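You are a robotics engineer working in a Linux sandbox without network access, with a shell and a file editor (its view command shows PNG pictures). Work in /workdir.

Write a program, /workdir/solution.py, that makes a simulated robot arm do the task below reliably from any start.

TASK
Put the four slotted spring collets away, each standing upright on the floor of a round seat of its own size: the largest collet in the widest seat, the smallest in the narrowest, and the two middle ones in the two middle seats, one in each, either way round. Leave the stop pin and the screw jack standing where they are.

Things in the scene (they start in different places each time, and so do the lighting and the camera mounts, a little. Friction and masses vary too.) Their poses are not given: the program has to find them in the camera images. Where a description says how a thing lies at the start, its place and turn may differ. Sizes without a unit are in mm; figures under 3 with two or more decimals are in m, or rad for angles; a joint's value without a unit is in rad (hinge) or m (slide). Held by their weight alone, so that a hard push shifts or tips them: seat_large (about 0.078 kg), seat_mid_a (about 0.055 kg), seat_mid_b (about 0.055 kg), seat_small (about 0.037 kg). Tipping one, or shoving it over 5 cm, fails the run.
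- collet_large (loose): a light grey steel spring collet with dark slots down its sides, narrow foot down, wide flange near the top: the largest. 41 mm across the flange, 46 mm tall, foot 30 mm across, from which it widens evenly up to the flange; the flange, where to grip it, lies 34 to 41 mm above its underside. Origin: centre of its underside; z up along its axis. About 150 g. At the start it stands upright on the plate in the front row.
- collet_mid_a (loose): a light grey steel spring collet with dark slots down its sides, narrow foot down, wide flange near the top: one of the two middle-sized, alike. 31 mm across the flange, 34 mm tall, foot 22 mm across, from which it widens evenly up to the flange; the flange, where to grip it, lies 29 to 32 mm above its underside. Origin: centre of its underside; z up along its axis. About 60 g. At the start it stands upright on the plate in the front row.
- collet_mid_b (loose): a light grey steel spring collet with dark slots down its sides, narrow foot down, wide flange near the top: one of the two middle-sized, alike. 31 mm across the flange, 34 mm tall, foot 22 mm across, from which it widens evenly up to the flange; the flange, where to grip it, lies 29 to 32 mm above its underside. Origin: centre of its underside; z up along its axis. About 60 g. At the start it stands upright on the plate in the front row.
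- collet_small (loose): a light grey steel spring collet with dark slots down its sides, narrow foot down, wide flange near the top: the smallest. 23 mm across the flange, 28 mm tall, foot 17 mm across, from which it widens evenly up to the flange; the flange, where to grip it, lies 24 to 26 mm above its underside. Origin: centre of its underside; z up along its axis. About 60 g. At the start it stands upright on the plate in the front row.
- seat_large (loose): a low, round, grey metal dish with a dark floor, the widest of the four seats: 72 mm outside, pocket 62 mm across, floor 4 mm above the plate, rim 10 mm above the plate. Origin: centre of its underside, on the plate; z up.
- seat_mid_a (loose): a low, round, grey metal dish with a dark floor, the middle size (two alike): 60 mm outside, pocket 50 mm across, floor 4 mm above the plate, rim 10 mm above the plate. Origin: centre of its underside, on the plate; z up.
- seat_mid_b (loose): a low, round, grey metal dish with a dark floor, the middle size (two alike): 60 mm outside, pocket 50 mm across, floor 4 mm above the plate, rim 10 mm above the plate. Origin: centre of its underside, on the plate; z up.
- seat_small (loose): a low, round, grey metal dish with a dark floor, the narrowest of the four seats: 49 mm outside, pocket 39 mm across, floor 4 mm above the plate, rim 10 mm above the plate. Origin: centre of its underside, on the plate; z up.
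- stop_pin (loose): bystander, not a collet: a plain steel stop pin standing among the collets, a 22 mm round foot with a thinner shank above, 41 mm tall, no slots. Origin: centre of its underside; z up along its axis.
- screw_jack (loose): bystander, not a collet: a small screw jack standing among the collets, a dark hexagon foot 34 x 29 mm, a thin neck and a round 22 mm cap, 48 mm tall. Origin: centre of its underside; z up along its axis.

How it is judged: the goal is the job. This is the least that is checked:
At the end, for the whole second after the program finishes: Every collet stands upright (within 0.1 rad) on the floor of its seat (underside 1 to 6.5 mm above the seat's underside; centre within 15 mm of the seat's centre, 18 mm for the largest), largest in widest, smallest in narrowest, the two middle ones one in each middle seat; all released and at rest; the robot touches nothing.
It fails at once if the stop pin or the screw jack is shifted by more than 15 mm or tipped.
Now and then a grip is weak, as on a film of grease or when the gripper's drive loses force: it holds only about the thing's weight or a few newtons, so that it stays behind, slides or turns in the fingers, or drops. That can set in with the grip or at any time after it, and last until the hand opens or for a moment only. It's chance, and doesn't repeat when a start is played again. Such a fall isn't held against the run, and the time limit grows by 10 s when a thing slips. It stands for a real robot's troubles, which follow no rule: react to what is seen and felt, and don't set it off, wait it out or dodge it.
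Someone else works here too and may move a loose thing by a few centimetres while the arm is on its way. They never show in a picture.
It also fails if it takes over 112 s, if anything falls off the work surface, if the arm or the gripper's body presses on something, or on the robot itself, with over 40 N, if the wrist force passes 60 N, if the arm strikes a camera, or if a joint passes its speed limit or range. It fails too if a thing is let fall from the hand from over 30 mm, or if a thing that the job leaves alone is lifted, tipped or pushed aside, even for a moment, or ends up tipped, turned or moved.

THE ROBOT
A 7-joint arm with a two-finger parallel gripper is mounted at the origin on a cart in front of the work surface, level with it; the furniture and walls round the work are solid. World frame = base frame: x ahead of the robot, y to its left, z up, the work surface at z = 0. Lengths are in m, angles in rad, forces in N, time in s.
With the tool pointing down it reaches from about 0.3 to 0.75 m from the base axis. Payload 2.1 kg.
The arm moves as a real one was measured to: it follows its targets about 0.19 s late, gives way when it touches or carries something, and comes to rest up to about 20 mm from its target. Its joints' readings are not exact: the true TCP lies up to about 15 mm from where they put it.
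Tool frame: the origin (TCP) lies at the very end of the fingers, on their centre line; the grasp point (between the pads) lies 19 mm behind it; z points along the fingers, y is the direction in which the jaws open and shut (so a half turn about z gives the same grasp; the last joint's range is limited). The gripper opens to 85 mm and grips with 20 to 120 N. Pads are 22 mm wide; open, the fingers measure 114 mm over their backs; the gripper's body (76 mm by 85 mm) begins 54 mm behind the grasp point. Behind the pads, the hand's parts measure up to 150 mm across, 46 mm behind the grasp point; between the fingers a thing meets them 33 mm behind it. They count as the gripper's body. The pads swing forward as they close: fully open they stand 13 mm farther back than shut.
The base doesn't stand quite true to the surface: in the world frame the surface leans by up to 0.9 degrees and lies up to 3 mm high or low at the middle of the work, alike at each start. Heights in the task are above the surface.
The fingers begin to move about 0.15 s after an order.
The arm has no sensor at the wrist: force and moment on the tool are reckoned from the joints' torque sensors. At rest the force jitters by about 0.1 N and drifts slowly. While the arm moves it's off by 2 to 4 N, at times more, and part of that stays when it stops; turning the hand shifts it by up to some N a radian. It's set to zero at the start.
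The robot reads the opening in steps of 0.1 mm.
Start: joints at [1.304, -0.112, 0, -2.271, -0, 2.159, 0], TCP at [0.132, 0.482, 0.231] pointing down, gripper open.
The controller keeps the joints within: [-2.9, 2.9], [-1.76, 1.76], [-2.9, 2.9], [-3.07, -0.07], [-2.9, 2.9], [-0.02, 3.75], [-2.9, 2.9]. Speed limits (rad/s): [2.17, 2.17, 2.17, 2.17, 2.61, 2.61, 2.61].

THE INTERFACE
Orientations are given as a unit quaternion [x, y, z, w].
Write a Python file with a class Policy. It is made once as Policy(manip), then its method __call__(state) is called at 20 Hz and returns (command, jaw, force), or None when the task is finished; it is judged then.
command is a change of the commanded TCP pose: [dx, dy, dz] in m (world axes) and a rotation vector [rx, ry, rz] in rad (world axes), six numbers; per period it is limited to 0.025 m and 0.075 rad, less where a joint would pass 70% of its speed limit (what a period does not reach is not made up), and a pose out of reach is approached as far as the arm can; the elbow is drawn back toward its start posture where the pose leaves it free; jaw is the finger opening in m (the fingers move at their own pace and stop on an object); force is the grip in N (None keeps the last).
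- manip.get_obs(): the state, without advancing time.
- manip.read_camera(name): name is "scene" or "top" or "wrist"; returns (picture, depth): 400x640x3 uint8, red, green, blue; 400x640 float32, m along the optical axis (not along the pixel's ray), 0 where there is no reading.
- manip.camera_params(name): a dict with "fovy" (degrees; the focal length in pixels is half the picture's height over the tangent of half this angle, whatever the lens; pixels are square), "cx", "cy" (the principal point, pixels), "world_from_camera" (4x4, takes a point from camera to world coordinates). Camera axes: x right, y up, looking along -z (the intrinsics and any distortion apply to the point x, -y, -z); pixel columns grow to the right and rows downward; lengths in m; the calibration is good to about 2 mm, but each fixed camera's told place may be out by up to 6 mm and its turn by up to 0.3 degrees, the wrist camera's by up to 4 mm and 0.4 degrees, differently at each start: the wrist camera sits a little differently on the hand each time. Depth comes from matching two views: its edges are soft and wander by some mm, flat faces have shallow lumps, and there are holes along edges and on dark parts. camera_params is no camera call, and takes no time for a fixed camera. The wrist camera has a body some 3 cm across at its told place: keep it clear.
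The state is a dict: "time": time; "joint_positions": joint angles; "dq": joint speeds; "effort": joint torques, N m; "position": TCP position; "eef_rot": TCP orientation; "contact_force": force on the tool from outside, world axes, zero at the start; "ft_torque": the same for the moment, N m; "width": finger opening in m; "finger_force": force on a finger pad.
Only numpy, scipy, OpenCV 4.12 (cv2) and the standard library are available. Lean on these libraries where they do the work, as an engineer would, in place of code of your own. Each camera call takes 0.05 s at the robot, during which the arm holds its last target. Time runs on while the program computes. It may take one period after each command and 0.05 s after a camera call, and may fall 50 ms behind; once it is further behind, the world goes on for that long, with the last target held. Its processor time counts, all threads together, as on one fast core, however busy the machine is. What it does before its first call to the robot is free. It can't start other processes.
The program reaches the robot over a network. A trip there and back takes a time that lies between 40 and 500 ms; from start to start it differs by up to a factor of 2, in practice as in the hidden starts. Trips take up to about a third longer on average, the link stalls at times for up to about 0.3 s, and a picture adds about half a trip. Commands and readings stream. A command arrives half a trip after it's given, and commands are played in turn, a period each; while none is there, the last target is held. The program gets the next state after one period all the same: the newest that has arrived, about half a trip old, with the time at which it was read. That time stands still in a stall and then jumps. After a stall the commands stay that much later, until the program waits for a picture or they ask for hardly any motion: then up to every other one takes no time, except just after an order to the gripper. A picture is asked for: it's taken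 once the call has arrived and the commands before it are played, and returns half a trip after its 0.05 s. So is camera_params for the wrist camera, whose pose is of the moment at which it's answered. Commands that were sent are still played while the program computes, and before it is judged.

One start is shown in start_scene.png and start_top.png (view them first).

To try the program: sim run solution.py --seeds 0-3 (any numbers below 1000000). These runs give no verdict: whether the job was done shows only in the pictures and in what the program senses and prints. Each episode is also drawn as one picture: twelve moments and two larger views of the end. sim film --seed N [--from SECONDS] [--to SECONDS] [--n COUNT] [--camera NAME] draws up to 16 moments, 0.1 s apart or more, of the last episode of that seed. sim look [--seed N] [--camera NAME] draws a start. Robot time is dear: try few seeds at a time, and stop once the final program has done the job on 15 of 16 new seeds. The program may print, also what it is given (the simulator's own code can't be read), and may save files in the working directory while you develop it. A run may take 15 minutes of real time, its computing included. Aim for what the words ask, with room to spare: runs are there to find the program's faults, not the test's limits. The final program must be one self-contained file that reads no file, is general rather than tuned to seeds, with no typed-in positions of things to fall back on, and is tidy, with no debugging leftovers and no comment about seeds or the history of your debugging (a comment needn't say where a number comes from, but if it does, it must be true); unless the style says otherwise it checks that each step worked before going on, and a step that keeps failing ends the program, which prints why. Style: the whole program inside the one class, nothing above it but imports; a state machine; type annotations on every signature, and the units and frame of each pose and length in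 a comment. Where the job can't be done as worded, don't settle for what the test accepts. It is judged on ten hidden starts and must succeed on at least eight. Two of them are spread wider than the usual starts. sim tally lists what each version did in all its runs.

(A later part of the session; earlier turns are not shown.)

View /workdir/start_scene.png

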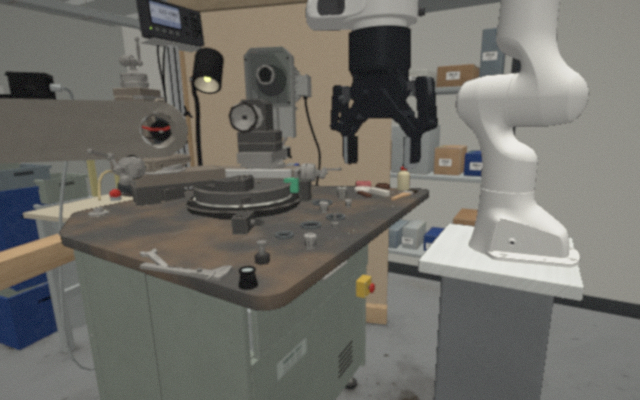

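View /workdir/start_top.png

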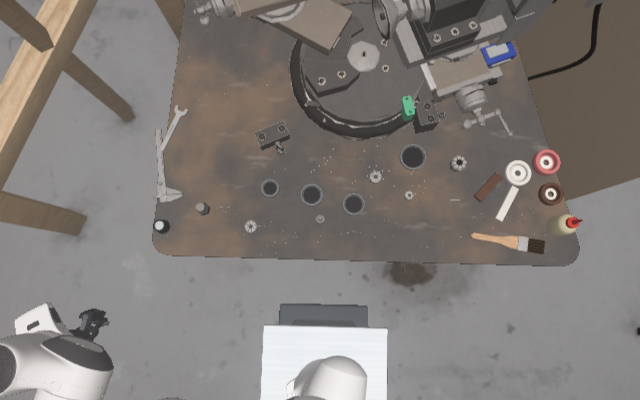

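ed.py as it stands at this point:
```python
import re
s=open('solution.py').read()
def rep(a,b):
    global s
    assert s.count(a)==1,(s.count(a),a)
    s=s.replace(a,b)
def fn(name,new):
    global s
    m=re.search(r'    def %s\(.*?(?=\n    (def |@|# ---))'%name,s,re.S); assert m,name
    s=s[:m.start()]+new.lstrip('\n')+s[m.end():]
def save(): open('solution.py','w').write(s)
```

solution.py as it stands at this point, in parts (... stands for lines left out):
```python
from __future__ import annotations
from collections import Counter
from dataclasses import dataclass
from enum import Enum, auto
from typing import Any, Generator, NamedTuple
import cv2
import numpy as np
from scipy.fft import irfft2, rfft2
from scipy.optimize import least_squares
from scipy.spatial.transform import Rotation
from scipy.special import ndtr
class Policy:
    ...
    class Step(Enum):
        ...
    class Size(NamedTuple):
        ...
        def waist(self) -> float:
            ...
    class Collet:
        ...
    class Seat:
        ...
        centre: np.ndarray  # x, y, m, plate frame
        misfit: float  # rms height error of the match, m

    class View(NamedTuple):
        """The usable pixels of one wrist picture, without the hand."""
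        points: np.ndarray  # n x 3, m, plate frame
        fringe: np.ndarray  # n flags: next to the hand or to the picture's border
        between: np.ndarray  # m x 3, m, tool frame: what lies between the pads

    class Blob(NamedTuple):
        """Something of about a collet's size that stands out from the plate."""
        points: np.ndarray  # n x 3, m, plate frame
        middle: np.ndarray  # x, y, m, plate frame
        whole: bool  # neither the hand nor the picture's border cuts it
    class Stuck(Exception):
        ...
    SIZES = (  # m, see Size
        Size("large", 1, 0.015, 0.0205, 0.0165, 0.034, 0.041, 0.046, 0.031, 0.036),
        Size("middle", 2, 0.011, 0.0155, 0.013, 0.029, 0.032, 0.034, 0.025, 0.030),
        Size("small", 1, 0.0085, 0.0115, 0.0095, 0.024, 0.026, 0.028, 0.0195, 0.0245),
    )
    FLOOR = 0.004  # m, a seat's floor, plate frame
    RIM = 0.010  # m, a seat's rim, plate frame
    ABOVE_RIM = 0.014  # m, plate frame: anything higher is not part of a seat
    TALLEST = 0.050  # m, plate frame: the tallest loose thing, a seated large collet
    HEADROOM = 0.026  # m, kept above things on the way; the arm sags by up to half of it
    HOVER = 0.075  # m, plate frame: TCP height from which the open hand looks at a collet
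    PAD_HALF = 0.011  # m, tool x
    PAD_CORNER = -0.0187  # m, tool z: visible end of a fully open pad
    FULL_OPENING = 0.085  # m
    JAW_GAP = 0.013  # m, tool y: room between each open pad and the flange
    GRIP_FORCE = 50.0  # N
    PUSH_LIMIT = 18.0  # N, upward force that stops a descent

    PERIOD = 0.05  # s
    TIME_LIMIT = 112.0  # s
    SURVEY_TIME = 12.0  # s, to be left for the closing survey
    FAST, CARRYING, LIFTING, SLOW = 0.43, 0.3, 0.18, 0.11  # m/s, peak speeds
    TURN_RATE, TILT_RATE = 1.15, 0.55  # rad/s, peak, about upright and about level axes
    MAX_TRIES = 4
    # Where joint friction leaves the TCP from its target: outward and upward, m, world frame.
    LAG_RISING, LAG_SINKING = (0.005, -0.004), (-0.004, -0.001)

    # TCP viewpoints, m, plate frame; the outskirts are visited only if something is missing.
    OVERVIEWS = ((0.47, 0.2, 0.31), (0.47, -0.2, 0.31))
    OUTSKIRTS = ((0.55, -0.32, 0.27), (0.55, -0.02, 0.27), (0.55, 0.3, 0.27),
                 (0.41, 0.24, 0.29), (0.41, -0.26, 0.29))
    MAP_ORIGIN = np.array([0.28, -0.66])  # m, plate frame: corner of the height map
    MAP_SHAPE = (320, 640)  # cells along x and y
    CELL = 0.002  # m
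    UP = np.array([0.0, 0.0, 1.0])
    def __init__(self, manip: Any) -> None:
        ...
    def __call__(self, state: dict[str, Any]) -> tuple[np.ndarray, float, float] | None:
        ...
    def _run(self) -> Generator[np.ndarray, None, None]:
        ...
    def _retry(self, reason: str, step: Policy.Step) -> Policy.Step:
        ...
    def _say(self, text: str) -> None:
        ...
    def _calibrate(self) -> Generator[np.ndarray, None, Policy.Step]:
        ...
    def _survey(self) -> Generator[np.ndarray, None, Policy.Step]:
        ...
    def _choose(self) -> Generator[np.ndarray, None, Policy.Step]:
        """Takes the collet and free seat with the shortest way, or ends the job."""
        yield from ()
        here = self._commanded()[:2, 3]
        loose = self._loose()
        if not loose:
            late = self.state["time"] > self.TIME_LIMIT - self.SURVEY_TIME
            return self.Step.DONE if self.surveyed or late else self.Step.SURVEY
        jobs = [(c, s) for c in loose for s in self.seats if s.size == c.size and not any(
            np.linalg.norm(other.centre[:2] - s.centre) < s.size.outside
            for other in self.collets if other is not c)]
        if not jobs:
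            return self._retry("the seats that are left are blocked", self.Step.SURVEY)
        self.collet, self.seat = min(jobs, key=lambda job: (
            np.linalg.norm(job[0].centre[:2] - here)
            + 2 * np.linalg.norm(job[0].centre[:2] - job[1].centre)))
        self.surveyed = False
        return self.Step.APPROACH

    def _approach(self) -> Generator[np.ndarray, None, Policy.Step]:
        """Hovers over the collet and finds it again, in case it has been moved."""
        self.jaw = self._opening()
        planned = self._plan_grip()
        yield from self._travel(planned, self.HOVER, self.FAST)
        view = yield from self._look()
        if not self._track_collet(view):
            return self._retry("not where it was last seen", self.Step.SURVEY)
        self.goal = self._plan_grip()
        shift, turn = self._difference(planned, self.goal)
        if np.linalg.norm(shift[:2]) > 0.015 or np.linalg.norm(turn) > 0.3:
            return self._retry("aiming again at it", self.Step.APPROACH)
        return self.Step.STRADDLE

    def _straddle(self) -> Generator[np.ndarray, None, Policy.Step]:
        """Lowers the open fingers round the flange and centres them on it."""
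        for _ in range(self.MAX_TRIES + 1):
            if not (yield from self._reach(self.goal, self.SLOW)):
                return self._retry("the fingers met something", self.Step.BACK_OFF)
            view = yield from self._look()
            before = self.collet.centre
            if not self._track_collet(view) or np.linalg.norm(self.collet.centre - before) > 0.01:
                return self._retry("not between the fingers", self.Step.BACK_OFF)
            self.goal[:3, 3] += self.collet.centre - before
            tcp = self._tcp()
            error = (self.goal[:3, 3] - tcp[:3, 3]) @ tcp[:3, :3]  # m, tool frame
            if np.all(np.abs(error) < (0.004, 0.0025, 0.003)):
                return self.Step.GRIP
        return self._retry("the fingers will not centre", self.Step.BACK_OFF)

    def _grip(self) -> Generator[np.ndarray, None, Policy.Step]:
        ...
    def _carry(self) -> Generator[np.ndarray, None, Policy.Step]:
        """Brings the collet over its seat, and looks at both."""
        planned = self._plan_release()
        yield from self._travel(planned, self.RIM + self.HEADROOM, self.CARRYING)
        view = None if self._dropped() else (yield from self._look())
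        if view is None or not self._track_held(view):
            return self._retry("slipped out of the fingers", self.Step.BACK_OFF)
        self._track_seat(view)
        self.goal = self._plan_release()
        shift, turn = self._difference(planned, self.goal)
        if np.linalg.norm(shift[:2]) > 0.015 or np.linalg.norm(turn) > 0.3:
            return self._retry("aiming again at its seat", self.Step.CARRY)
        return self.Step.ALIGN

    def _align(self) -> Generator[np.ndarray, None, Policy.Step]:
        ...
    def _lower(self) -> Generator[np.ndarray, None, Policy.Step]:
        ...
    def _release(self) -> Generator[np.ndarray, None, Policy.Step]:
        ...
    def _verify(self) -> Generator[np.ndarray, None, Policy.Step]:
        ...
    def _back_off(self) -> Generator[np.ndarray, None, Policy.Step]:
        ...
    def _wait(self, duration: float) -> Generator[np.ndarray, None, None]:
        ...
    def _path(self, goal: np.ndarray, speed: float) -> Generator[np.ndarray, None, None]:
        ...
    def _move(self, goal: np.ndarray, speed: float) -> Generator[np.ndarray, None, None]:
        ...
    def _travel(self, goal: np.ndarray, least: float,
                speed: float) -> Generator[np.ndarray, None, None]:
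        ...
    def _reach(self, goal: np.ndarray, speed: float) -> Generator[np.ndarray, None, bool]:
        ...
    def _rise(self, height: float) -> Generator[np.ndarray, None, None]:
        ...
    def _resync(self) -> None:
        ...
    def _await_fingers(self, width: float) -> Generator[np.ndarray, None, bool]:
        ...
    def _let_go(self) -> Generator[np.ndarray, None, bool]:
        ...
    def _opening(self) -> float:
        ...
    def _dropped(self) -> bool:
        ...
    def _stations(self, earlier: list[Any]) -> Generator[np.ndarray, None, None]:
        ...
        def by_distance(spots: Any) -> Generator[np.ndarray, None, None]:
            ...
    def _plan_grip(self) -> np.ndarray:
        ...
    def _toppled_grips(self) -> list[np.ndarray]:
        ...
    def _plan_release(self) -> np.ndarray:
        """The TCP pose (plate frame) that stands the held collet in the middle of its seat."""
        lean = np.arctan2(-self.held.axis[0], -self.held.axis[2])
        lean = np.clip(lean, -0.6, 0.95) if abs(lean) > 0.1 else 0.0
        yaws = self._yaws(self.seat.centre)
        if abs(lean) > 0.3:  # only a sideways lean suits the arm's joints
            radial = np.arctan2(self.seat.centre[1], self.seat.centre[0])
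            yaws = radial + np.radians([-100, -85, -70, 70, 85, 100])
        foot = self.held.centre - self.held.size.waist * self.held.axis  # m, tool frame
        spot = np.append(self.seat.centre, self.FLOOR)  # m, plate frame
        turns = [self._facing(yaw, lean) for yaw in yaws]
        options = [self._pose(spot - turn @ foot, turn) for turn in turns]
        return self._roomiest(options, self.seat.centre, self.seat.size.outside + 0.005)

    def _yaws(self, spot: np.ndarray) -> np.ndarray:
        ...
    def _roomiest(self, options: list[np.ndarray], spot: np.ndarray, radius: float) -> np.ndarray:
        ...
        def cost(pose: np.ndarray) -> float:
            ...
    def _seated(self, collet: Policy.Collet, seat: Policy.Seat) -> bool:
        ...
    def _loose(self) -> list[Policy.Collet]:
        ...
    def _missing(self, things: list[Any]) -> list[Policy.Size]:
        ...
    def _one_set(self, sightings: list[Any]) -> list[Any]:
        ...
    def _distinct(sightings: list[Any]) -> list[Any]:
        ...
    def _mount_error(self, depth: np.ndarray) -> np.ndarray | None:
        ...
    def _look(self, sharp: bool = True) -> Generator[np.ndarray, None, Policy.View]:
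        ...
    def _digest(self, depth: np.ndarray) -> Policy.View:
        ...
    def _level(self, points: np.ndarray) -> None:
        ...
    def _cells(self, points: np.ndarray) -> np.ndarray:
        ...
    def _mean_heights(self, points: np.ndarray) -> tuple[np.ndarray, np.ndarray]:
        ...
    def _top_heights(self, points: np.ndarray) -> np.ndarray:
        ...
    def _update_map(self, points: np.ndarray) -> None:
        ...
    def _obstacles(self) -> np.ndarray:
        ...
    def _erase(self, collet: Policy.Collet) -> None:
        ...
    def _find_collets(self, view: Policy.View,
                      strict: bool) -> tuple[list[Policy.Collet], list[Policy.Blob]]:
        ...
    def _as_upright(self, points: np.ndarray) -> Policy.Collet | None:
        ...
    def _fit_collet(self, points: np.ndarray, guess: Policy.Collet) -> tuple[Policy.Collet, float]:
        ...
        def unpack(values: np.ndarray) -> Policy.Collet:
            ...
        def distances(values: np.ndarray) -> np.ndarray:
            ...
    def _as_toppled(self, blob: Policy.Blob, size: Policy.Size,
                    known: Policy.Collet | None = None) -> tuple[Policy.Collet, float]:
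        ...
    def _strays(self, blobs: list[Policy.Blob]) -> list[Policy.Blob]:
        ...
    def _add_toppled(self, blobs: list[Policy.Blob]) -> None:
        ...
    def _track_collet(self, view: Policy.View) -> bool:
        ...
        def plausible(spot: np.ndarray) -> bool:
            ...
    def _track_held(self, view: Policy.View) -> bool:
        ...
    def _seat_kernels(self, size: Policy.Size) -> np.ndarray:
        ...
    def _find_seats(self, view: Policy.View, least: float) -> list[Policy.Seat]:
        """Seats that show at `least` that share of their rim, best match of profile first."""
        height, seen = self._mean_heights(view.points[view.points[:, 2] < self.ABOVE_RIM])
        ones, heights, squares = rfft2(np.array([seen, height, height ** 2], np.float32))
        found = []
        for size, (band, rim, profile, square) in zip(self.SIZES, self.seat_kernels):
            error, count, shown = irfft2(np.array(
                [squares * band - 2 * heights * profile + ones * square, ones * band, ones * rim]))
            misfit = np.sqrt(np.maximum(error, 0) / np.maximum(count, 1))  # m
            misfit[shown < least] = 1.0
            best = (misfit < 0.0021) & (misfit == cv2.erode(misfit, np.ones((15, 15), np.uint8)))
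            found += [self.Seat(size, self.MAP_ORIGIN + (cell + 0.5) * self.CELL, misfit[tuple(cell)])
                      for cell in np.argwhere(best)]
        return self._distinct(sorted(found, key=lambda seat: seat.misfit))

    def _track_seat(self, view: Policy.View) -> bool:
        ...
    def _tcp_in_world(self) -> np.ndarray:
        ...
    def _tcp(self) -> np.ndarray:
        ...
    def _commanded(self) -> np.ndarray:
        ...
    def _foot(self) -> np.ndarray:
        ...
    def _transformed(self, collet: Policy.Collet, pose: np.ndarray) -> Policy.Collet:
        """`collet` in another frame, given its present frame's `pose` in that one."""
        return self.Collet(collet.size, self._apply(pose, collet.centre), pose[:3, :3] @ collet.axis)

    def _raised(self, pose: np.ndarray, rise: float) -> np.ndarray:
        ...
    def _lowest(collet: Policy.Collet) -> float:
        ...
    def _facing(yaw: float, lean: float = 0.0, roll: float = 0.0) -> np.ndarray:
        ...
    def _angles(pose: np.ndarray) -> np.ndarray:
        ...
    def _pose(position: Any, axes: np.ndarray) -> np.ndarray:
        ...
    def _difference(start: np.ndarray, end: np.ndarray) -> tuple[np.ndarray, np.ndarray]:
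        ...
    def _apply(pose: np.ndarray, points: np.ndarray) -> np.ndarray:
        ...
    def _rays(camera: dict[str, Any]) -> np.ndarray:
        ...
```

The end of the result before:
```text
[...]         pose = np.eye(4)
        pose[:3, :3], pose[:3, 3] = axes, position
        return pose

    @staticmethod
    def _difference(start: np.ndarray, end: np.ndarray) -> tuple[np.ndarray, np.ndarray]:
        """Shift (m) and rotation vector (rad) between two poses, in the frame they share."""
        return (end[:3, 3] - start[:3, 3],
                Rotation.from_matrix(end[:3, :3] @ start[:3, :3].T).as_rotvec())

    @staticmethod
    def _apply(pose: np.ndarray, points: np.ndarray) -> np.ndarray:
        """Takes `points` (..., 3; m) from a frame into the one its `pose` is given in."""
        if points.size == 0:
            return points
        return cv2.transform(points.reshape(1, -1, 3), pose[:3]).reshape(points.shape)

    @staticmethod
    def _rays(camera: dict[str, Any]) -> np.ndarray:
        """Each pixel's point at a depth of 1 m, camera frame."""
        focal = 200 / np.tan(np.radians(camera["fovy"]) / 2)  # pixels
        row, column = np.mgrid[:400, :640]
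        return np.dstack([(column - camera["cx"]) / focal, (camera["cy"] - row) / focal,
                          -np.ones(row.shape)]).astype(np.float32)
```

```bash
cd /workdir; python3 - <<'E'
from ed import *
rep('''        lean = np.arctan2(-self.held.axis[0], -self.held.axis[2])
        lean = np.clip(lean, -0.6, 0.95) if abs(lean) > 0.1 else 0.0
''','''        x, y, z = self.held.axis
        lean, roll = np.arcsin(-x), np.arctan2(-y, -z)  # a collet rights itself from 0.1 rad
        lean = np.clip(lean, -0.6, 0.95) if abs(lean) > 0.1 else 0.0
        roll = np.clip(roll, -0.25, 0.25) if abs(roll) > 0.1 else 0.0
''')
rep("self._facing(yaw, lean) for yaw in yaws]","self._facing(yaw, lean, roll) for yaw in yaws]")
rep("= 0.43, 0.3, 0.18, 0.11","= 0.43, 0.22, 0.18, 0.11")
rep('''            found += [self.Seat(size, self.MAP_ORIGIN + (cell + 0.5) * self.CELL, misfit[tuple(cell)])
                      for cell in np.argwhere(best)]
''','''            spots = self.MAP_ORIGIN + (np.argwhere(best) + 0.5) * self.CELL  # m, plate frame
            found += [self.Seat(size, spot, value) for spot, value in zip(spots, misfit[best])]
''')
rep('''        return self.Collet(collet.size, self._apply(pose, collet.centre), pose[:3, :3] @ collet.axis)''','''        return self.Collet(collet.size, self._apply(pose, collet.centre),
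                           pose[:3, :3] @ collet.axis)''')
rep("# m x 3, m, tool frame","# k x 3, m, tool frame")
save()
E
sed -n 305,745p solution.py; sim run solution.py --seeds 100-105
```

```text
        view = yield from self._look()
        if not self._track_held(view):
            return self._retry("slipped out of the fingers", self.Step.BACK_OFF)
        leaning = abs(self._angles(self.goal)[1]) > 0.3  # then the collet may hide its seat
        if not self._track_seat(view) and not leaning:
            return self._retry("its seat is not seen", self.Step.CARRY)
        shift = np.append(self.seat.centre, self.FLOOR) - self._foot()  # m, plate frame
        if np.linalg.norm(shift[:2]) > 0.012:
            return self._retry("not over its seat", self.Step.CARRY)
        self.goal[:3, 3] = self._tcp()[:3, 3] + shift
        return self.Step.LOWER

    def _lower(self) -> Generator[np.ndarray, None, Policy.Step]:
        """Sets the foot on the seat's floor, and looks before letting go."""
        free = self.state["contact_force"][2]
        for _ in range(self.MAX_TRIES):
            yield from self._reach(self.goal, self.SLOW)
            view = yield from self._look()
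            if not self._track_held(view):
                return self._retry("slipped out of the fingers", self.Step.BACK_OFF)
            self._track_seat(view)
            placed = self._transformed(self.held, self._tcp())
            self.collet.centre, self.collet.axis = placed.centre, placed.axis
            if np.linalg.norm(self._foot()[:2] - self.seat.centre) > 0.009 or placed.axis[2] < 0.96:
                return self._retry("not square in its seat", self.Step.CARRY)
            gap = self._lowest(self.collet) - self.FLOOR  # m
            if gap < 0.0015:
                return self.Step.RELEASE
            if self.state["contact_force"][2] - free > self.PUSH_LIMIT / 2:
                break
            self.goal = self._raised(self._tcp(), -gap - 0.001)
        return self._retry("does not reach the floor of its seat", self.Step.CARRY)

    def _release(self) -> Generator[np.ndarray, None, Policy.Step]:
        """Opens the fingers and draws them back."""
        if not (yield from self._let_go()):
            return self._retry("the fingers do not open", self.Step.RELEASE)
        yield from self._rise(self.HOVER)
        return self.Step.VERIFY

    def _verify(self) -> Generator[np.ndarray, None, Policy.Step]:
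        """Checks that the collet stayed upright in its seat."""
        view = yield from self._look(sharp=False)
        if not self._track_collet(view):
            return self._retry("not seen after its release", self.Step.SURVEY)
        self._track_seat(view)
        if not self._seated(self.collet, self.seat):
            return self._retry("not seated after its release", self.Step.CHOOSE)
        offset = np.linalg.norm(self.collet.centre[:2] - self.seat.centre)  # m
        self._say(f"{self.collet.size.name} collet seated, {1000 * offset:.1f} mm off centre")
        return self.Step.CHOOSE

    def _back_off(self) -> Generator[np.ndarray, None, Policy.Step]:
        """Frees the hand after a failure, and looks whether the collet is still at hand."""
        yield from self._let_go()
        yield from self._rise(self.HOVER)
        view = yield from self._look()
        return self.Step.CHOOSE if self._track_collet(view) else self.Step.SURVEY

    # ------------------------------------------------------------------------- motion

    def _wait(self, duration: float) -> Generator[np.ndarray, None, None]:
        for _ in range(round(duration / self.PERIOD)):
            yield np.zeros(6)

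    def _path(self, goal: np.ndarray, speed: float) -> Generator[np.ndarray, None, None]:
        """Minimum-jerk commands to `goal` (TCP pose, world frame) at a peak `speed` (m/s).

        Yaw runs through zero, never round the back, where the last joint's range ends.
        """
        start, first, last = self.target[:3, 3], self._angles(self.target), self._angles(goal)
        shift, turn = goal[:3, 3] - start, last - first
        length = np.linalg.norm(shift)
        turn_rate = self.TURN_RATE / (1 + max(abs(first[1]), abs(last[1])))
        at_peak = (length / speed, turn[0] / turn_rate, *(turn[1:] / self.TILT_RATE))  # s
        duration = max(1.875 * np.linalg.norm(at_peak), 2.2 * np.sqrt(length), 0.2)
        t = np.linspace(0.0, 1.0, int(np.ceil(duration / self.PERIOD)) + 1)[1:]
        for share in t ** 3 * (10 - 15 * t + 6 * t * t):
            before = self.target
            self.target = self._pose(start + share * shift, self._facing(*(first + share * turn)))
            yield np.concatenate(self._difference(before, self.target))

    def _move(self, goal: np.ndarray, speed: float) -> Generator[np.ndarray, None, None]:
        """Moves to `goal` (TCP pose, plate frame); stops if a held collet is lost."""
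        self.sense = 0.0
        for command in self._path(self.plate @ goal, speed):
            yield command
            if self._dropped():
                return

    def _travel(self, goal: np.ndarray, least: float,
                speed: float) -> Generator[np.ndarray, None, None]:
        """Rises, then moves over `goal` (TCP pose, plate frame), above all that is on the way.

        The fingertips, or the held collet, stay at least `least` (m) above the plate.
        """
        start = self._commanded()
        cells = self._obstacles()
        way = goal[:2, 3] - start[:2, 3]
        along = np.clip((cells[:, :2] - start[:2, 3]) @ way / max(way @ way, 1e-9), 0, 1)
        beside = np.linalg.norm(cells[:, :2] - start[:2, 3] - along[:, None] * way, axis=1)
        lean = max(abs(self._angles(pose)[1]) for pose in (start, goal))
        passed = cells[beside < 0.07 + 0.12 * np.sin(lean), 2]  # m, plate frame
        height = max(least, passed.max(initial=0.0) + self.HEADROOM)  # m, plate frame
        if self.held is not None:
            height += max(goal[2, 3] - self.FLOOR, 0.012)
        yield from self._rise(height - 0.005)
        if not self._dropped():
            yield from self._move(self._raised(goal, height - goal[2, 3]), speed)

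    def _reach(self, goal: np.ndarray, speed: float) -> Generator[np.ndarray, None, bool]:
        """A short move from rest to `goal` (TCP pose, plate frame); False if it is cut short.

        A descent stops when something resists or the collet is lost. The arm rests off its
        target, so the target moves by what is left to go; before a rise or descent it first
        crosses the joints' dead band, or the hand would swerve.
        """
        tcp = self._tcp_in_world()
        shift, turn = self._difference(tcp, self.plate @ goal)
        if abs(shift[2]) > 0.005 and np.sign(shift[2]) != self.sense:
            self.sense = np.sign(shift[2])
            axes = np.array([np.append(tcp[:2, 3], 0.0) / np.linalg.norm(tcp[:2, 3]), self.UP])
            lag = self.LAG_RISING if shift[2] > 0 else self.LAG_SINKING
            slack = np.clip(axes @ (tcp[:3, 3] - self.target[:3, 3]) - lag, -0.01, 0.01) @ axes
            self.target[:3, 3] += slack
            yield np.append(slack, np.zeros(3))
        aim = self._pose(self.target[:3, 3] + shift,
                         Rotation.from_rotvec(turn).as_matrix() @ self.target[:3, :3])
        free = self.state["contact_force"][2]
        for command in self._path(aim, speed):
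            yield command
            pushing = self.state["contact_force"][2] - free > self.PUSH_LIMIT
            if shift[2] < 0 and (pushing or self._dropped()):
                return False
        return True

    def _rise(self, height: float) -> Generator[np.ndarray, None, None]:
        """Lifts the TCP straight up to `height` (m, plate frame) and lets it get there."""
        tcp = self._tcp()
        if tcp[2, 3] > height - 0.008:
            return
        yield from self._reach(self._raised(tcp, height - tcp[2, 3]), self.LIFTING)
        for _ in range(round(1.0 / self.PERIOD)):
            if self._tcp()[2, 3] > height - 0.008:
                return
            yield np.zeros(6)


    def _resync(self) -> None:
        """Resets the record of the target if the free, resting arm is too far off it.

        The controller drops whatever part of a command the joints cannot follow.
        """
        shift, turn = self._difference(self.target, self._tcp_in_world())
        if np.linalg.norm(shift) > 0.021 or np.linalg.norm(turn) > 0.07:
            self.target = self._tcp_in_world()

    def _await_fingers(self, width: float) -> Generator[np.ndarray, None, bool]:
        """Waits until the fingers have passed `width` (m) as ordered and come to rest."""
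        sense = np.sign(self.jaw - width)
        for _ in range(round(2.5 / self.PERIOD)):
            last = self.state
            yield np.zeros(6)
            if (sense * (self.state["width"] - width) > 0 and self.state["time"] > last["time"]
                    and abs(self.state["width"] - last["width"]) < 0.0003):
                return True
        return False

    def _let_go(self) -> Generator[np.ndarray, None, bool]:
        self.held = None
        self.jaw = self._opening()
        return (yield from self._await_fingers(self.jaw - 0.005))

    def _opening(self) -> float:
        """The opening (m) with which the fingers pass round the present collet."""
        return 2 * (self.collet.size.flange + self.JAW_GAP)

    def _dropped(self) -> bool:
        """Whether the fingers have closed past the collet they were holding."""
        return self.held is not None and self.state["width"] < self.held.size.flange

    # ----------------------------------------------------------------------- planning

    def _stations(self, earlier: list[Any]) -> Generator[np.ndarray, None, None]:
        """The survey's TCP viewpoints, m, plate frame, each group nearest first.

        First the overviews, then a look at each of the `earlier` collets and seats that
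        has not been found again, then the outskirts.
        """
        def by_distance(spots: Any) -> Generator[np.ndarray, None, None]:
            left = [np.array(spot) for spot in spots]
            while left:
                left.sort(key=lambda spot: np.linalg.norm(spot - self._commanded()[:3, 3]))
                yield left.pop(0)

        yield from by_distance(self.OVERVIEWS)
        yield from by_distance((min(thing.centre[0], 0.58), thing.centre[1], 0.2)
                               for thing in earlier if not any(
            type(found) is type(thing) and np.linalg.norm(found.centre - thing.centre) < 0.03
            for found in self.collets + self.seats))
        yield from by_distance(self.OUTSKIRTS)

    def _plan_grip(self) -> np.ndarray:
        """The TCP pose (plate frame) that grips the flange with most room for the hand."""
        collet = self.collet
        if collet.axis[2] > 0.96:
            reach = min(0.019, collet.size.waist - self.ABOVE_RIM)  # m, flange to TCP
            options = [self._pose(collet.centre - reach * self.UP, self._facing(yaw))
                       for yaw in self._yaws(collet.centre)]
        else:
            options = self._toppled_grips()
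        return self._roomiest(options, collet.centre[:2], collet.size.flange + 0.008)

    def _toppled_grips(self) -> list[np.ndarray]:
        """TCP poses (plate frame) across a toppled collet's flange, leaning over its top.

        The lean takes up part of the turn that stands the collet up; the hand leans the
        other way when it lets go.
        """
        collet = self.collet
        tilt = np.arccos(collet.axis[2])
        if tilt > 2.0:
            raise self.Stuck(f"the {collet.size.name} collet is upside down")
        heading = np.arctan2(collet.axis[1], collet.axis[0])
        radial = np.arctan2(collet.centre[1], collet.centre[0])
        options = []
        # The camera is on the tool's -x side: the hand leans less toward it than away from it.
        for yaw, lean in ((heading + np.pi, -0.31 * tilt), (heading, 0.53 * tilt)):
            if np.cos(yaw - radial) < np.cos(2.2):
                continue
            turn = self._facing(yaw, lean)
            on_pad = np.array([0.003 * np.sign(lean), 0.0, -0.012])  # flange, m, tool frame
            pose = self._pose(collet.centre - turn @ on_pad, turn)
            corner = pose[2, 3] - self.PAD_HALF * abs(np.sin(lean))  # m, plate frame
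            pose[:3, 3] -= turn[:, 2] * max(-corner, 0.0) / np.cos(lean)
            options.append(pose)
        return options

    def _plan_release(self) -> np.ndarray:
        """The TCP pose (plate frame) that stands the held collet in the middle of its seat."""
        x, y, z = self.held.axis
        lean, roll = np.arcsin(-x), np.arctan2(-y, -z)  # a collet rights itself from 0.1 rad
        lean = np.clip(lean, -0.6, 0.95) if abs(lean) > 0.1 else 0.0
        roll = np.clip(roll, -0.25, 0.25) if abs(roll) > 0.1 else 0.0
        yaws = self._yaws(self.seat.centre)
        if abs(lean) > 0.3:  # only a sideways lean suits the arm's joints
            radial = np.arctan2(self.seat.centre[1], self.seat.centre[0])
            yaws = radial + np.radians([-100, -85, -70, 70, 85, 100])
        foot = self.held.centre - self.held.size.waist * self.held.axis  # m, tool frame
        spot = np.append(self.seat.centre, self.FLOOR)  # m, plate frame
        turns = [self._facing(yaw, lean, roll) for yaw in yaws]
        options = [self._pose(spot - turn @ foot, turn) for turn in turns]
        return self._roomiest(options, self.seat.centre, self.seat.size.outside + 0.005)

    def _yaws(self, spot: np.ndarray) -> np.ndarray:
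        """Yaws (plate frame) that keep the camera on the robot's side of `spot` (m)."""
        yaws = np.radians(np.arange(-150, 151, 15))
        return yaws[np.abs(yaws - np.arctan2(spot[1], spot[0])) < np.radians(100)]

    def _roomiest(self, options: list[np.ndarray], spot: np.ndarray, radius: float) -> np.ndarray:
        """Of TCP poses (plate frame), the one that crowds the mapped obstacles least.

        What lies within `radius` (m) of `spot` (x, y, m, plate frame) is the job itself.
        """
        cells = self._obstacles()
        distance = np.linalg.norm(cells[:, :2] - spot, axis=1)
        cells = cells[(distance > radius) & (distance < 0.35)]
        cells = cells[cells[:, 2] > 0.25 * (np.linalg.norm(cells[:, :2] - spot, axis=1) - 0.08)]
        pad = self._opening() / 2
        # The hand as boxes that run back along the tool: middle x, half x, half y, front z (m).
        boxes = np.array([(0, 0.012, pad + 0.009, 0.0), (0, 0.014, pad + 0.016, -0.012),
                          (0, 0.02, pad + 0.035, -0.04), (0, 0.04, 0.075, -0.062),
                          (-0.06, 0.045, 0.045, -0.115), (0, 0.1, 0.1, -0.2)])
        now = self._angles(self._commanded())

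        def cost(pose: np.ndarray) -> float:
            x, y, z = self._apply(np.linalg.inv(pose), cells).T[..., None]
            room = np.maximum(np.maximum(np.abs(x - boxes[:, 0]) - boxes[:, 1],
                                         np.abs(y) - boxes[:, 2]), z - boxes[:, 3]).min(axis=1)
            margin = np.where(cells[:, 2] > self.ABOVE_RIM, 0.025, 0.008)  # m
            crowding = np.sum(np.clip(1 - room / margin, 0, 2) ** 2)
            turning = np.linalg.norm(self._angles(pose) - now)
            return 0.2 * crowding + turning + 0.5 * (1 - pose[0, 0])

        return min(options, key=cost)

    def _seated(self, collet: Policy.Collet, seat: Policy.Seat) -> bool:
        return bool(collet.size == seat.size and collet.axis[2] > 0.996
                    and np.linalg.norm(collet.centre[:2] - seat.centre) < 0.013
                    and abs(collet.centre[2] - collet.size.waist - self.FLOOR) < 0.0025)

    def _loose(self) -> list[Policy.Collet]:
        return [c for c in self.collets if not any(self._seated(c, s) for s in self.seats)]

    def _missing(self, things: list[Any]) -> list[Policy.Size]:
        return [size for size in self.SIZES if sum(t.size == size for t in things) < size.count]

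    def _one_set(self, sightings: list[Any]) -> list[Any]:
        """The first sightings of collets or seats, no more of each size than there are."""
        things = self._distinct(sightings)
        return [thing for size in self.SIZES
                for thing in [t for t in things if t.size == size][:size.count]]

    @staticmethod
    def _distinct(sightings: list[Any]) -> list[Any]:
        """The collets or seats without later sightings of the same ones."""
        things: list[Any] = []
        for thing in sightings:
            if all(np.linalg.norm(thing.centre[:2] - t.centre[:2]) > 0.02 for t in things):
                things.append(thing)
        return things

    # --------------------------------------------------------------------- perception

    def _mount_error(self, depth: np.ndarray) -> np.ndarray | None:
        """How far (m, tool frame) the open pads appear from where they are."""
        points = self._apply(self.mount, self.rays * depth[..., None])
        x, y, z = np.moveaxis(points, -1, 0)
        near = (depth > 0) & (depth < 0.2)
        pads = near & (z > -0.045) & (z < -0.025)
        eye = self.mount[:3, 3]
        rays = self._apply(self.mount, self.rays) - eye
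        errors = []
        for side in (-1, 1):
            inner = side * self.state["width"] / 2
            face = pads & (np.abs(y - inner) < 0.007) & (np.abs(x) < 0.004)
            if face.sum() < 30:
                return None
            face_y = np.median(y[face])
            edge = pads & (np.abs(side * (y - face_y) - 0.0045) < 0.0015)
            if edge.sum() < 30:
                return None
            edge_x = np.median(x[edge])
            # Along the pad's near edge, the share of pixels that hit the pad gives its end.
            hits = eye + rays * ((edge_x - eye[0]) / rays[..., :1])
            strip = ((depth > 0) & (np.abs(side * (hits[..., 1] - face_y) - 0.0035) < 0.0025)
                     & (hits[..., 2] > -0.03) & (hits[..., 2] < 0.005))
            end_z = np.quantile(hits[strip][:, 2], near[strip].mean())
            errors.append((edge_x + self.PAD_HALF, face_y - inner, end_z - self.PAD_CORNER))
        return np.clip(np.mean(errors, axis=0), -0.005, 0.005)

    def _look(self, sharp: bool = True) -> Generator[np.ndarray, None, Policy.View]:
        """Takes a wrist picture once the arm is at rest (if not `sharp`: nearly at rest)."""
        yield from self._wait(0.45 if sharp else 0.35)
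        for _ in range(self.MAX_TRIES):
            depth = self.manip.read_camera("wrist")[1]
            self.state = self.manip.get_obs()
            if np.abs(self.state["dq"]).max() < (0.04 if sharp else 0.15):
                break
            yield from self._wait(0.1)
        if self.sense == 0.0:
            self._resync()
        return self._digest(depth)

    def _digest(self, depth: np.ndarray) -> Policy.View:
        """Turns a wrist picture into points; levels the plate frame and updates the map."""
        in_tool = self._apply(self.mount, self.rays * depth[..., None])
        x, y, z = np.moveaxis(in_tool, -1, 0)
        pad = self.state["width"] / 2
        fingers = (z < 0.002) & (np.abs(y) > pad - 0.002) & (np.abs(y) < 0.09) & (np.abs(x) < 0.02)
        hand = (depth > 0) & (fingers | (z < -0.05))
        hand = cv2.dilate(hand.astype(np.uint8), np.ones((9, 9), np.uint8))
        fringe = cv2.dilate(hand, np.ones((5, 5), np.uint8),
                            borderType=cv2.BORDER_CONSTANT, borderValue=1) > 0
        filled = np.where(depth > 0, depth, cv2.medianBlur(depth, 3))
        jump = cv2.morphologyEx(filled, cv2.MORPH_GRADIENT, np.ones((3, 3), np.uint8))
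        usable = (depth > 0) & (hand == 0) & (jump < 0.002 + 0.016 * depth)
        between = ((np.abs(y) < pad) & (np.abs(x) < 0.045) & (z < 0.045))[usable]
        in_tool = in_tool[usable]

        in_world = self._apply(self._tcp_in_world(), in_tool)
        self._level(in_world[::37].astype(float))
        points = self._apply(np.linalg.inv(self.plate), in_world)
        keep = points[:, 2] > -0.01
        self._update_map(points[keep & ~between] if self.held else points[keep])
        return self.View(points[keep], fringe[usable][keep],
                         in_tool[between & (points[:, 2] > 0.006)])

    def _level(self, points: np.ndarray) -> None:
        """Fits the plate frame to the plate among `points` (m, world frame)."""
        under = self._tcp_in_world()[:2, 3]
        points = points[np.abs(points[:, 2]) < 0.035]
        if len(points) < 300:
            raise self.Stuck("the plate is not in view")
        basis = np.column_stack([points[:, :2] - under, np.ones(len(points))])
        plane = np.array([0.0, 0.0, np.median(points[:, 2])])
        for band in (0.01, 0.006, 0.004, 0.003, 0.002, 0.002):  # m
            on = np.abs(basis @ plane - points[:, 2]) < band
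            plane = np.linalg.lstsq(basis[on], points[on, 2], rcond=None)[0]
        turn = Rotation.from_rotvec([plane[1], -plane[0], 0.0]).as_matrix()
        self.plate = self._pose(np.append(under, plane[2]) - turn @ np.append(under, 0.0), turn)

    def _cells(self, points: np.ndarray) -> np.ndarray:
        """Flat map indices of `points` (m, plate frame); those outside fall on the border."""
        cells = np.floor((points[:, :2] - self.MAP_ORIGIN) / self.CELL).astype(int)
        return np.ravel_multi_index(tuple(cells.T), self.MAP_SHAPE, mode="clip")

    def _mean_heights(self, points: np.ndarray) -> tuple[np.ndarray, np.ndarray]:
        """Mean height (m) of `points` (plate frame) in each map cell, and the cells seen."""
        cells, total = self._cells(points), self.heights.size
        count = np.bincount(cells, minlength=total).reshape(self.MAP_SHAPE)
        height = np.bincount(cells, points[:, 2], total).reshape(self.MAP_SHAPE)
        return (height / np.maximum(count, 1)).astype(np.float32), count > 0

    def _top_heights(self, points: np.ndarray) -> np.ndarray:
        """Greatest height (m) of `points` (plate frame) in each map cell; -1 where unseen."""
        heights = np.full(self.MAP_SHAPE, -1.0)
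        np.maximum.at(heights.reshape(-1), self._cells(points), points[:, 2].astype(float))
        heights[[0, -1]] = heights[:, [0, -1]] = -1.0
        return heights

    def _update_map(self, points: np.ndarray) -> None:
        """Enters `points` (m, plate frame) in the map of heights."""
        seen = self._top_heights(points)
        self.heights = np.where(seen > -1, seen, self.heights)

    def _obstacles(self) -> np.ndarray:
        """Tops of the occupied map cells, n x 3, m, plate frame.

        Depth can miss a thin shank, so whatever is higher than a seat counts as tall.
        """
        heights = np.maximum(self.heights, self.machinery)
        occupied = heights > 0.007
        tops = heights[occupied]
        tops = np.where(tops > self.ABOVE_RIM, np.maximum(tops, self.TALLEST), tops)
        return np.column_stack([self.MAP_ORIGIN + (np.argwhere(occupied) + 0.5) * self.CELL, tops])

    def _erase(self, collet: Policy.Collet) -> None:
        """Takes a collet that is no longer there off the map."""
        for along in np.linspace(0.0, collet.size.waist, 4):
            spot = (collet.centre - along * collet.axis)[:2]
            row, column = ((spot - self.MAP_ORIGIN) / self.CELL).astype(int).tolist()
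            cv2.circle(self.heights, (column, row), int(collet.size.flange / self.CELL) + 5, 0, -1)

    def _find_collets(self, view: Policy.View,
                      strict: bool) -> tuple[list[Policy.Collet], list[Policy.Blob]]:
        """The upright collets in a view (plate frame), and the other things of such size.

        If `strict`, a thing that is not seen whole does not count as a collet.
        """
        tall = view.points[:, 2] > self.ABOVE_RIM
seed 100: ran (67.33 s, 0.84 s of it while the program computed)
  peaks (forces smoothed over 0.04 s; joint_speed as a share of its limit): {'wrist_N': 5.25, 'joint_speed': 0.53}
  printed:
     16.7 s  middle collet seated, 1.1 mm off centre
     29.7 s  middle collet seated, 2.8 mm off centre
     43.7 s  large collet seated, 2.8 mm off centre
     57.6 s  small collet seated, 2.0 mm off centre
     65.8 s  finished: every collet was seen upright in its seat
seed 101: ran (67.55 s, 0.96 s of it while the program computed)
  peaks (forces smoothed over 0.04 s; joint_speed as a share of its limit): {'wrist_N': 4.9, 'joint_speed': 0.61}
  printed:
     13.9 s  middle collet: aiming again at its seat
     20.0 s  middle collet seated, 3.8 mm off centre
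     31.8 s  large collet seated, 1.6 mm off centre
     46.4 s  middle collet seated, 3.9 mm off centre
     61.6 s  small collet seated, 4.9 mm off centre
     65.9 s  finished: every collet was seen upright in its seat
seed 102: ran (64.33 s, 0.64 s of it while the program computed)
  peaks (forces smoothed over 0.04 s; joint_speed as a share of its limit): {'wrist_N': 4.65, 'joint_speed': 0.61}; upsets: ['collet_large was moved 26 mm at 7.1 s']
  printed:
      8.2 s  large collet: aiming again at it
     19.1 s  large collet seated, 1.1 mm off centre
     33.0 s  middle collet seated, 1.9 mm off centre
     44.4 s  middle collet seated, 3.5 mm off centre
     57.3 s  small collet seated, 5.2 mm off centre
     62.8 s  finished: every collet was seen upright in its seat
seed 103: ran (72.28 s, 1.25 s of it while the program computed)
  peaks (forces smoothed over 0.04 s; joint_speed as a share of its limit): {'wrist_N': 4.8, 'joint_speed': 0.68}; upsets: ['collet_large was moved 18 mm at 7.4 s']
  printed:
     18.1 s  large collet seated, 2.4 mm off centre
     32.1 s  middle collet seated, 3.8 mm off centre
     46.0 s  small collet seated, 6.4 mm off centre
     60.6 s  middle collet seated, 7.0 mm off centre
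     70.7 s  finished: every collet was seen upright in its seat
seed 104: ran (61.98 s, 0.84 s of it while the program computed)
  peaks (forces smoothed over 0.04 s; joint_speed as a share of its limit): {'wrist_N': 5.13, 'joint_speed': 0.38}
  printed:
     17.7 s  middle collet seated, 1.7 mm off centre
     29.9 s  small collet seated, 3.8 mm off centre
     41.5 s  large collet seated, 1.4 mm off centre
     56.0 s  middle collet seated, 1.5 mm off centre
     60.4 s  finished: every collet was seen upright in its seat
seed 105: ran (63.98 s, 0.38 s of it while the program computed)
  peaks (forces smoothed over 0.04 s; joint_speed as a share of its limit): {'wrist_N': 4.92, 'joint_speed': 0.52}; upsets: ['collet_large was moved 29 mm at 7.1 s']
  printed:
     18.3 s  small collet seated, 1.4 mm off centre
     19.9 s  large collet: aiming again at it
     24.6 s  large collet: slipped out of the fingers
     37.5 s  large collet seated, 2.0 mm off centre
     48.2 s  middle collet seated, 1.1 mm off centre
     58.5 s  middle collet seated, 1.4 mm off centre
     62.4 s  finished: every collet was seen upright in its seat
seed 100 drawn, picture: /workdir/pics/film_39_100.png
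seed 101 drawn, picture: /workdir/pics/film_39_101.png
seed 102 drawn, picture: /workdir/pics/film_39_102.png
seed 103 drawn, picture: /workdir/pics/film_39_103.png
seed 104 drawn, picture: /workdir/pics/film_39_104.png
seed 105 drawn, picture: /workdir/pics/film_39_105.png
6 run
```

```bash
cd /workdir; python3 - <<'E'
from ed import *
import ed
rep("= 0.43, 0.22,","= 0.38, 0.22,")
rep("            yield np.zeros(6)\n\n\n","            yield np.zeros(6)\n\n")
rep('''mm off centre")
''','''mm off centre")
        self.failures = Counter({key: n for key, n in self.failures.items() if key[0] == "survey"})
''')
rep('''        cells = cells[(distance > radius) & (distance < 0.35)]
        cells = cells[cells[:, 2] > 0.25 * (np.linalg.norm(cells[:, :2] - spot, axis=1) - 0.08)]
''','''        in_reach = (distance < 0.35) & (cells[:, 2] > 0.25 * (distance - 0.08))
        cells = cells[in_reach & (distance > radius)]
''')
rep("# a collet rights itself from 0.1 rad","# rad; small tilts right themselves")
rep("pad = self._opening() / 2\n","pad = self._opening() / 2  # m, tool y\n")
rep('''        pad = self.state["width"] / 2\n''','''        pad = self.state["width"] / 2  # m, tool y\n''')
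rep("        here = self._commanded()[:2, 3]\n","        here = self._commanded()[:2, 3]  # m, plate frame\n")
rep('''        planned = self._plan_grip()\n''','''        planned = self._plan_grip()  # TCP pose, plate frame\n''')
rep('''        planned = self._plan_release()\n''','''        planned = self._plan_release()  # TCP pose, plate frame\n''')
rep('''        eye = self.mount[:3, 3]\n''','''        eye = self.mount[:3, 3]  # m, tool frame\n''')
rep('''        under = self._tcp_in_world()[:2, 3]\n''','''        under = self._tcp_in_world()[:2, 3]  # m, world frame\n''')
rep('''            before = self.collet.centre\n''','''            before = self.collet.centre  # m, plate frame\n''')
rep('''        start = self._commanded()\n''','''        start = self._commanded()  # TCP pose, plate frame\n''')
save()
E
python3 - <<'E'
import ast
t=ast.parse(open('/workdir/solution.py').read())
print([type(n).__name__ for n in t.body])
print([f.name for f in ast.walk(t) if isinstance(f,ast.FunctionDef) and (f.returns is None or any(a.annotation is None and a.arg!='self' for a in f.args.args))])
E
awk 'length>100{print FNR}' solution.py; sim run solution.py --seeds 200-207
```

```text
['ImportFrom', 'ImportFrom', 'ImportFrom', 'ImportFrom', 'ImportFrom', 'Import', 'Import', 'ImportFrom', 'ImportFrom', 'ImportFrom', 'ImportFrom', 'ClassDef']
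[]
seed 200: ran (73.43 s, 1.13 s of it while the program computed)
  peaks (forces smoothed over 0.04 s; joint_speed as a share of its limit): {'wrist_N': 4.96, 'joint_speed': 0.48}
  printed:
     18.6 s  small collet seated, 6.0 mm off centre
     23.2 s  middle collet: slipped out of the fingers
     35.8 s  middle collet seated, 4.3 mm off centre
     45.4 s  large collet: aiming again at its seat
     51.1 s  large collet seated, 3.7 mm off centre
     66.1 s  middle collet seated, 3.3 mm off centre
     71.8 s  finished: every collet was seen upright in its seat
seed 201: ran (68.52 s, 0.83 s of it while the program computed)
  peaks (forces smoothed over 0.04 s; joint_speed as a share of its limit): {'wrist_N': 5.32, 'joint_speed': 0.61}
  printed:
     18.2 s  middle collet seated, 2.1 mm off centre
     35.0 s  small collet seated, 1.5 mm off centre
     47.8 s  middle collet seated, 4.9 mm off centre
     62.5 s  large collet seated, 2.4 mm off centre
     67.0 s  finished: every collet was seen upright in its seat
seed 202: ran (68.23 s, 0.66 s of it while the program computed)
  peaks (forces smoothed over 0.04 s; joint_speed as a share of its limit): {'wrist_N': 5.46, 'joint_speed': 0.39}
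  printed:
     18.1 s  middle collet seated, 3.3 mm off centre
     34.6 s  small collet seated, 6.5 mm off centre
     47.2 s  large collet seated, 2.8 mm off centre
     62.3 s  middle collet seated, 3.0 mm off centre
     66.7 s  finished: every collet was seen upright in its seat
seed 203: ran (72.49 s, 0.84 s of it while the program computed)
  peaks (forces smoothed over 0.04 s; joint_speed as a share of its limit): {'wrist_N': 5.35, 'joint_speed': 0.51}; upsets: ['collet_large was moved 23 mm at 7.9 s']
  printed:
      9.2 s  large collet: aiming again at it
     19.0 s  large collet seated, 2.0 mm off centre
     33.3 s  middle collet seated, 3.9 mm off centre
     38.7 s  small collet: slipped out of the fingers
     51.6 s  small collet seated, 5.0 mm off centre
     66.0 s  middle collet seated, 3.8 mm off centre
     70.7 s  finished: every collet was seen upright in its seat
seed 204: ran (64.33 s, 0.94 s of it while the program computed)
  peaks (forces smoothed over 0.04 s; joint_speed as a share of its limit): {'wrist_N': 4.56, 'joint_speed': 0.43}
  printed:
     18.3 s  large collet seated, 2.6 mm off centre
     30.8 s  middle collet seated, 4.2 mm off centre
     45.3 s  small collet seated, 5.3 mm off centre
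     58.5 s  middle collet seated, 4.2 mm off centre
     62.7 s  finished: every collet was seen upright in its seat
seed 205: ran (70.78 s, 0.65 s of it while the program computed)
  peaks (forces smoothed over 0.04 s; joint_speed as a share of its limit): {'wrist_N': 5.86, 'joint_speed': 0.46}; upsets: ['collet_large was moved 21 mm at 13.4 s']
  printed:
     19.0 s  middle collet seated, 2.9 mm off centre
     32.4 s  middle collet seated, 0.4 mm off centre
     45.6 s  small collet seated, 3.4 mm off centre
     49.1 s  large collet: aiming again at it
     64.7 s  large collet seated, 2.1 mm off centre
     69.2 s  finished: every collet was seen upright in its seat
seed 206: ran (68.01 s, 0.99 s of it while the program computed)
  peaks (forces smoothed over 0.04 s; joint_speed as a share of its limit): {'wrist_N': 5.23, 'joint_speed': 0.48}; upsets: ['collet_large was moved 22 mm at 18.4 s']
  printed:
     17.3 s  middle collet seated, 3.1 mm off centre
     19.8 s  large collet: aiming again at it
     31.5 s  large collet seated, 0.9 mm off centre
     45.8 s  small collet seated, 1.7 mm off centre
     62.0 s  middle collet seated, 3.1 mm off centre
     66.4 s  finished: every collet was seen upright in its seat
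seed 207: ran (77.0 s, 0.86 s of it while the program computed)
  peaks (forces smoothed over 0.04 s; joint_speed as a share of its limit): {'wrist_N': 4.87, 'joint_speed': 0.48}; upsets: ['collet_large was moved 16 mm at 7.4 s']
  printed:
     17.5 s  middle collet seated, 3.8 mm off centre
     23.4 s  small collet: slipped out of the fingers
     35.1 s  small collet seated, 3.2 mm off centre
     42.2 s  middle collet: slipped out of the fingers
     55.8 s  middle collet seated, 2.6 mm off centre
     57.8 s  large collet: aiming again at it
     69.5 s  large collet seated, 1.9 mm off centre
     75.5 s  finished: every collet was seen upright in its seat
seed 200 drawn, picture: /workdir/pics/film_47_200.png
seed 201 drawn, picture: /workdir/pics/film_47_201.png
seed 202 drawn, picture: /workdir/pics/film_47_202.png
seed 203 drawn, picture: /workdir/pics/film_47_203.png
seed 204 drawn, picture: /workdir/pics/film_47_204.png
seed 205 drawn, picture: /workdir/pics/film_47_205.png
seed 206 drawn, picture: /workdir/pics/film_47_206.png
seed 207 drawn, picture: /workdir/pics/film_47_207.png
8 run
```

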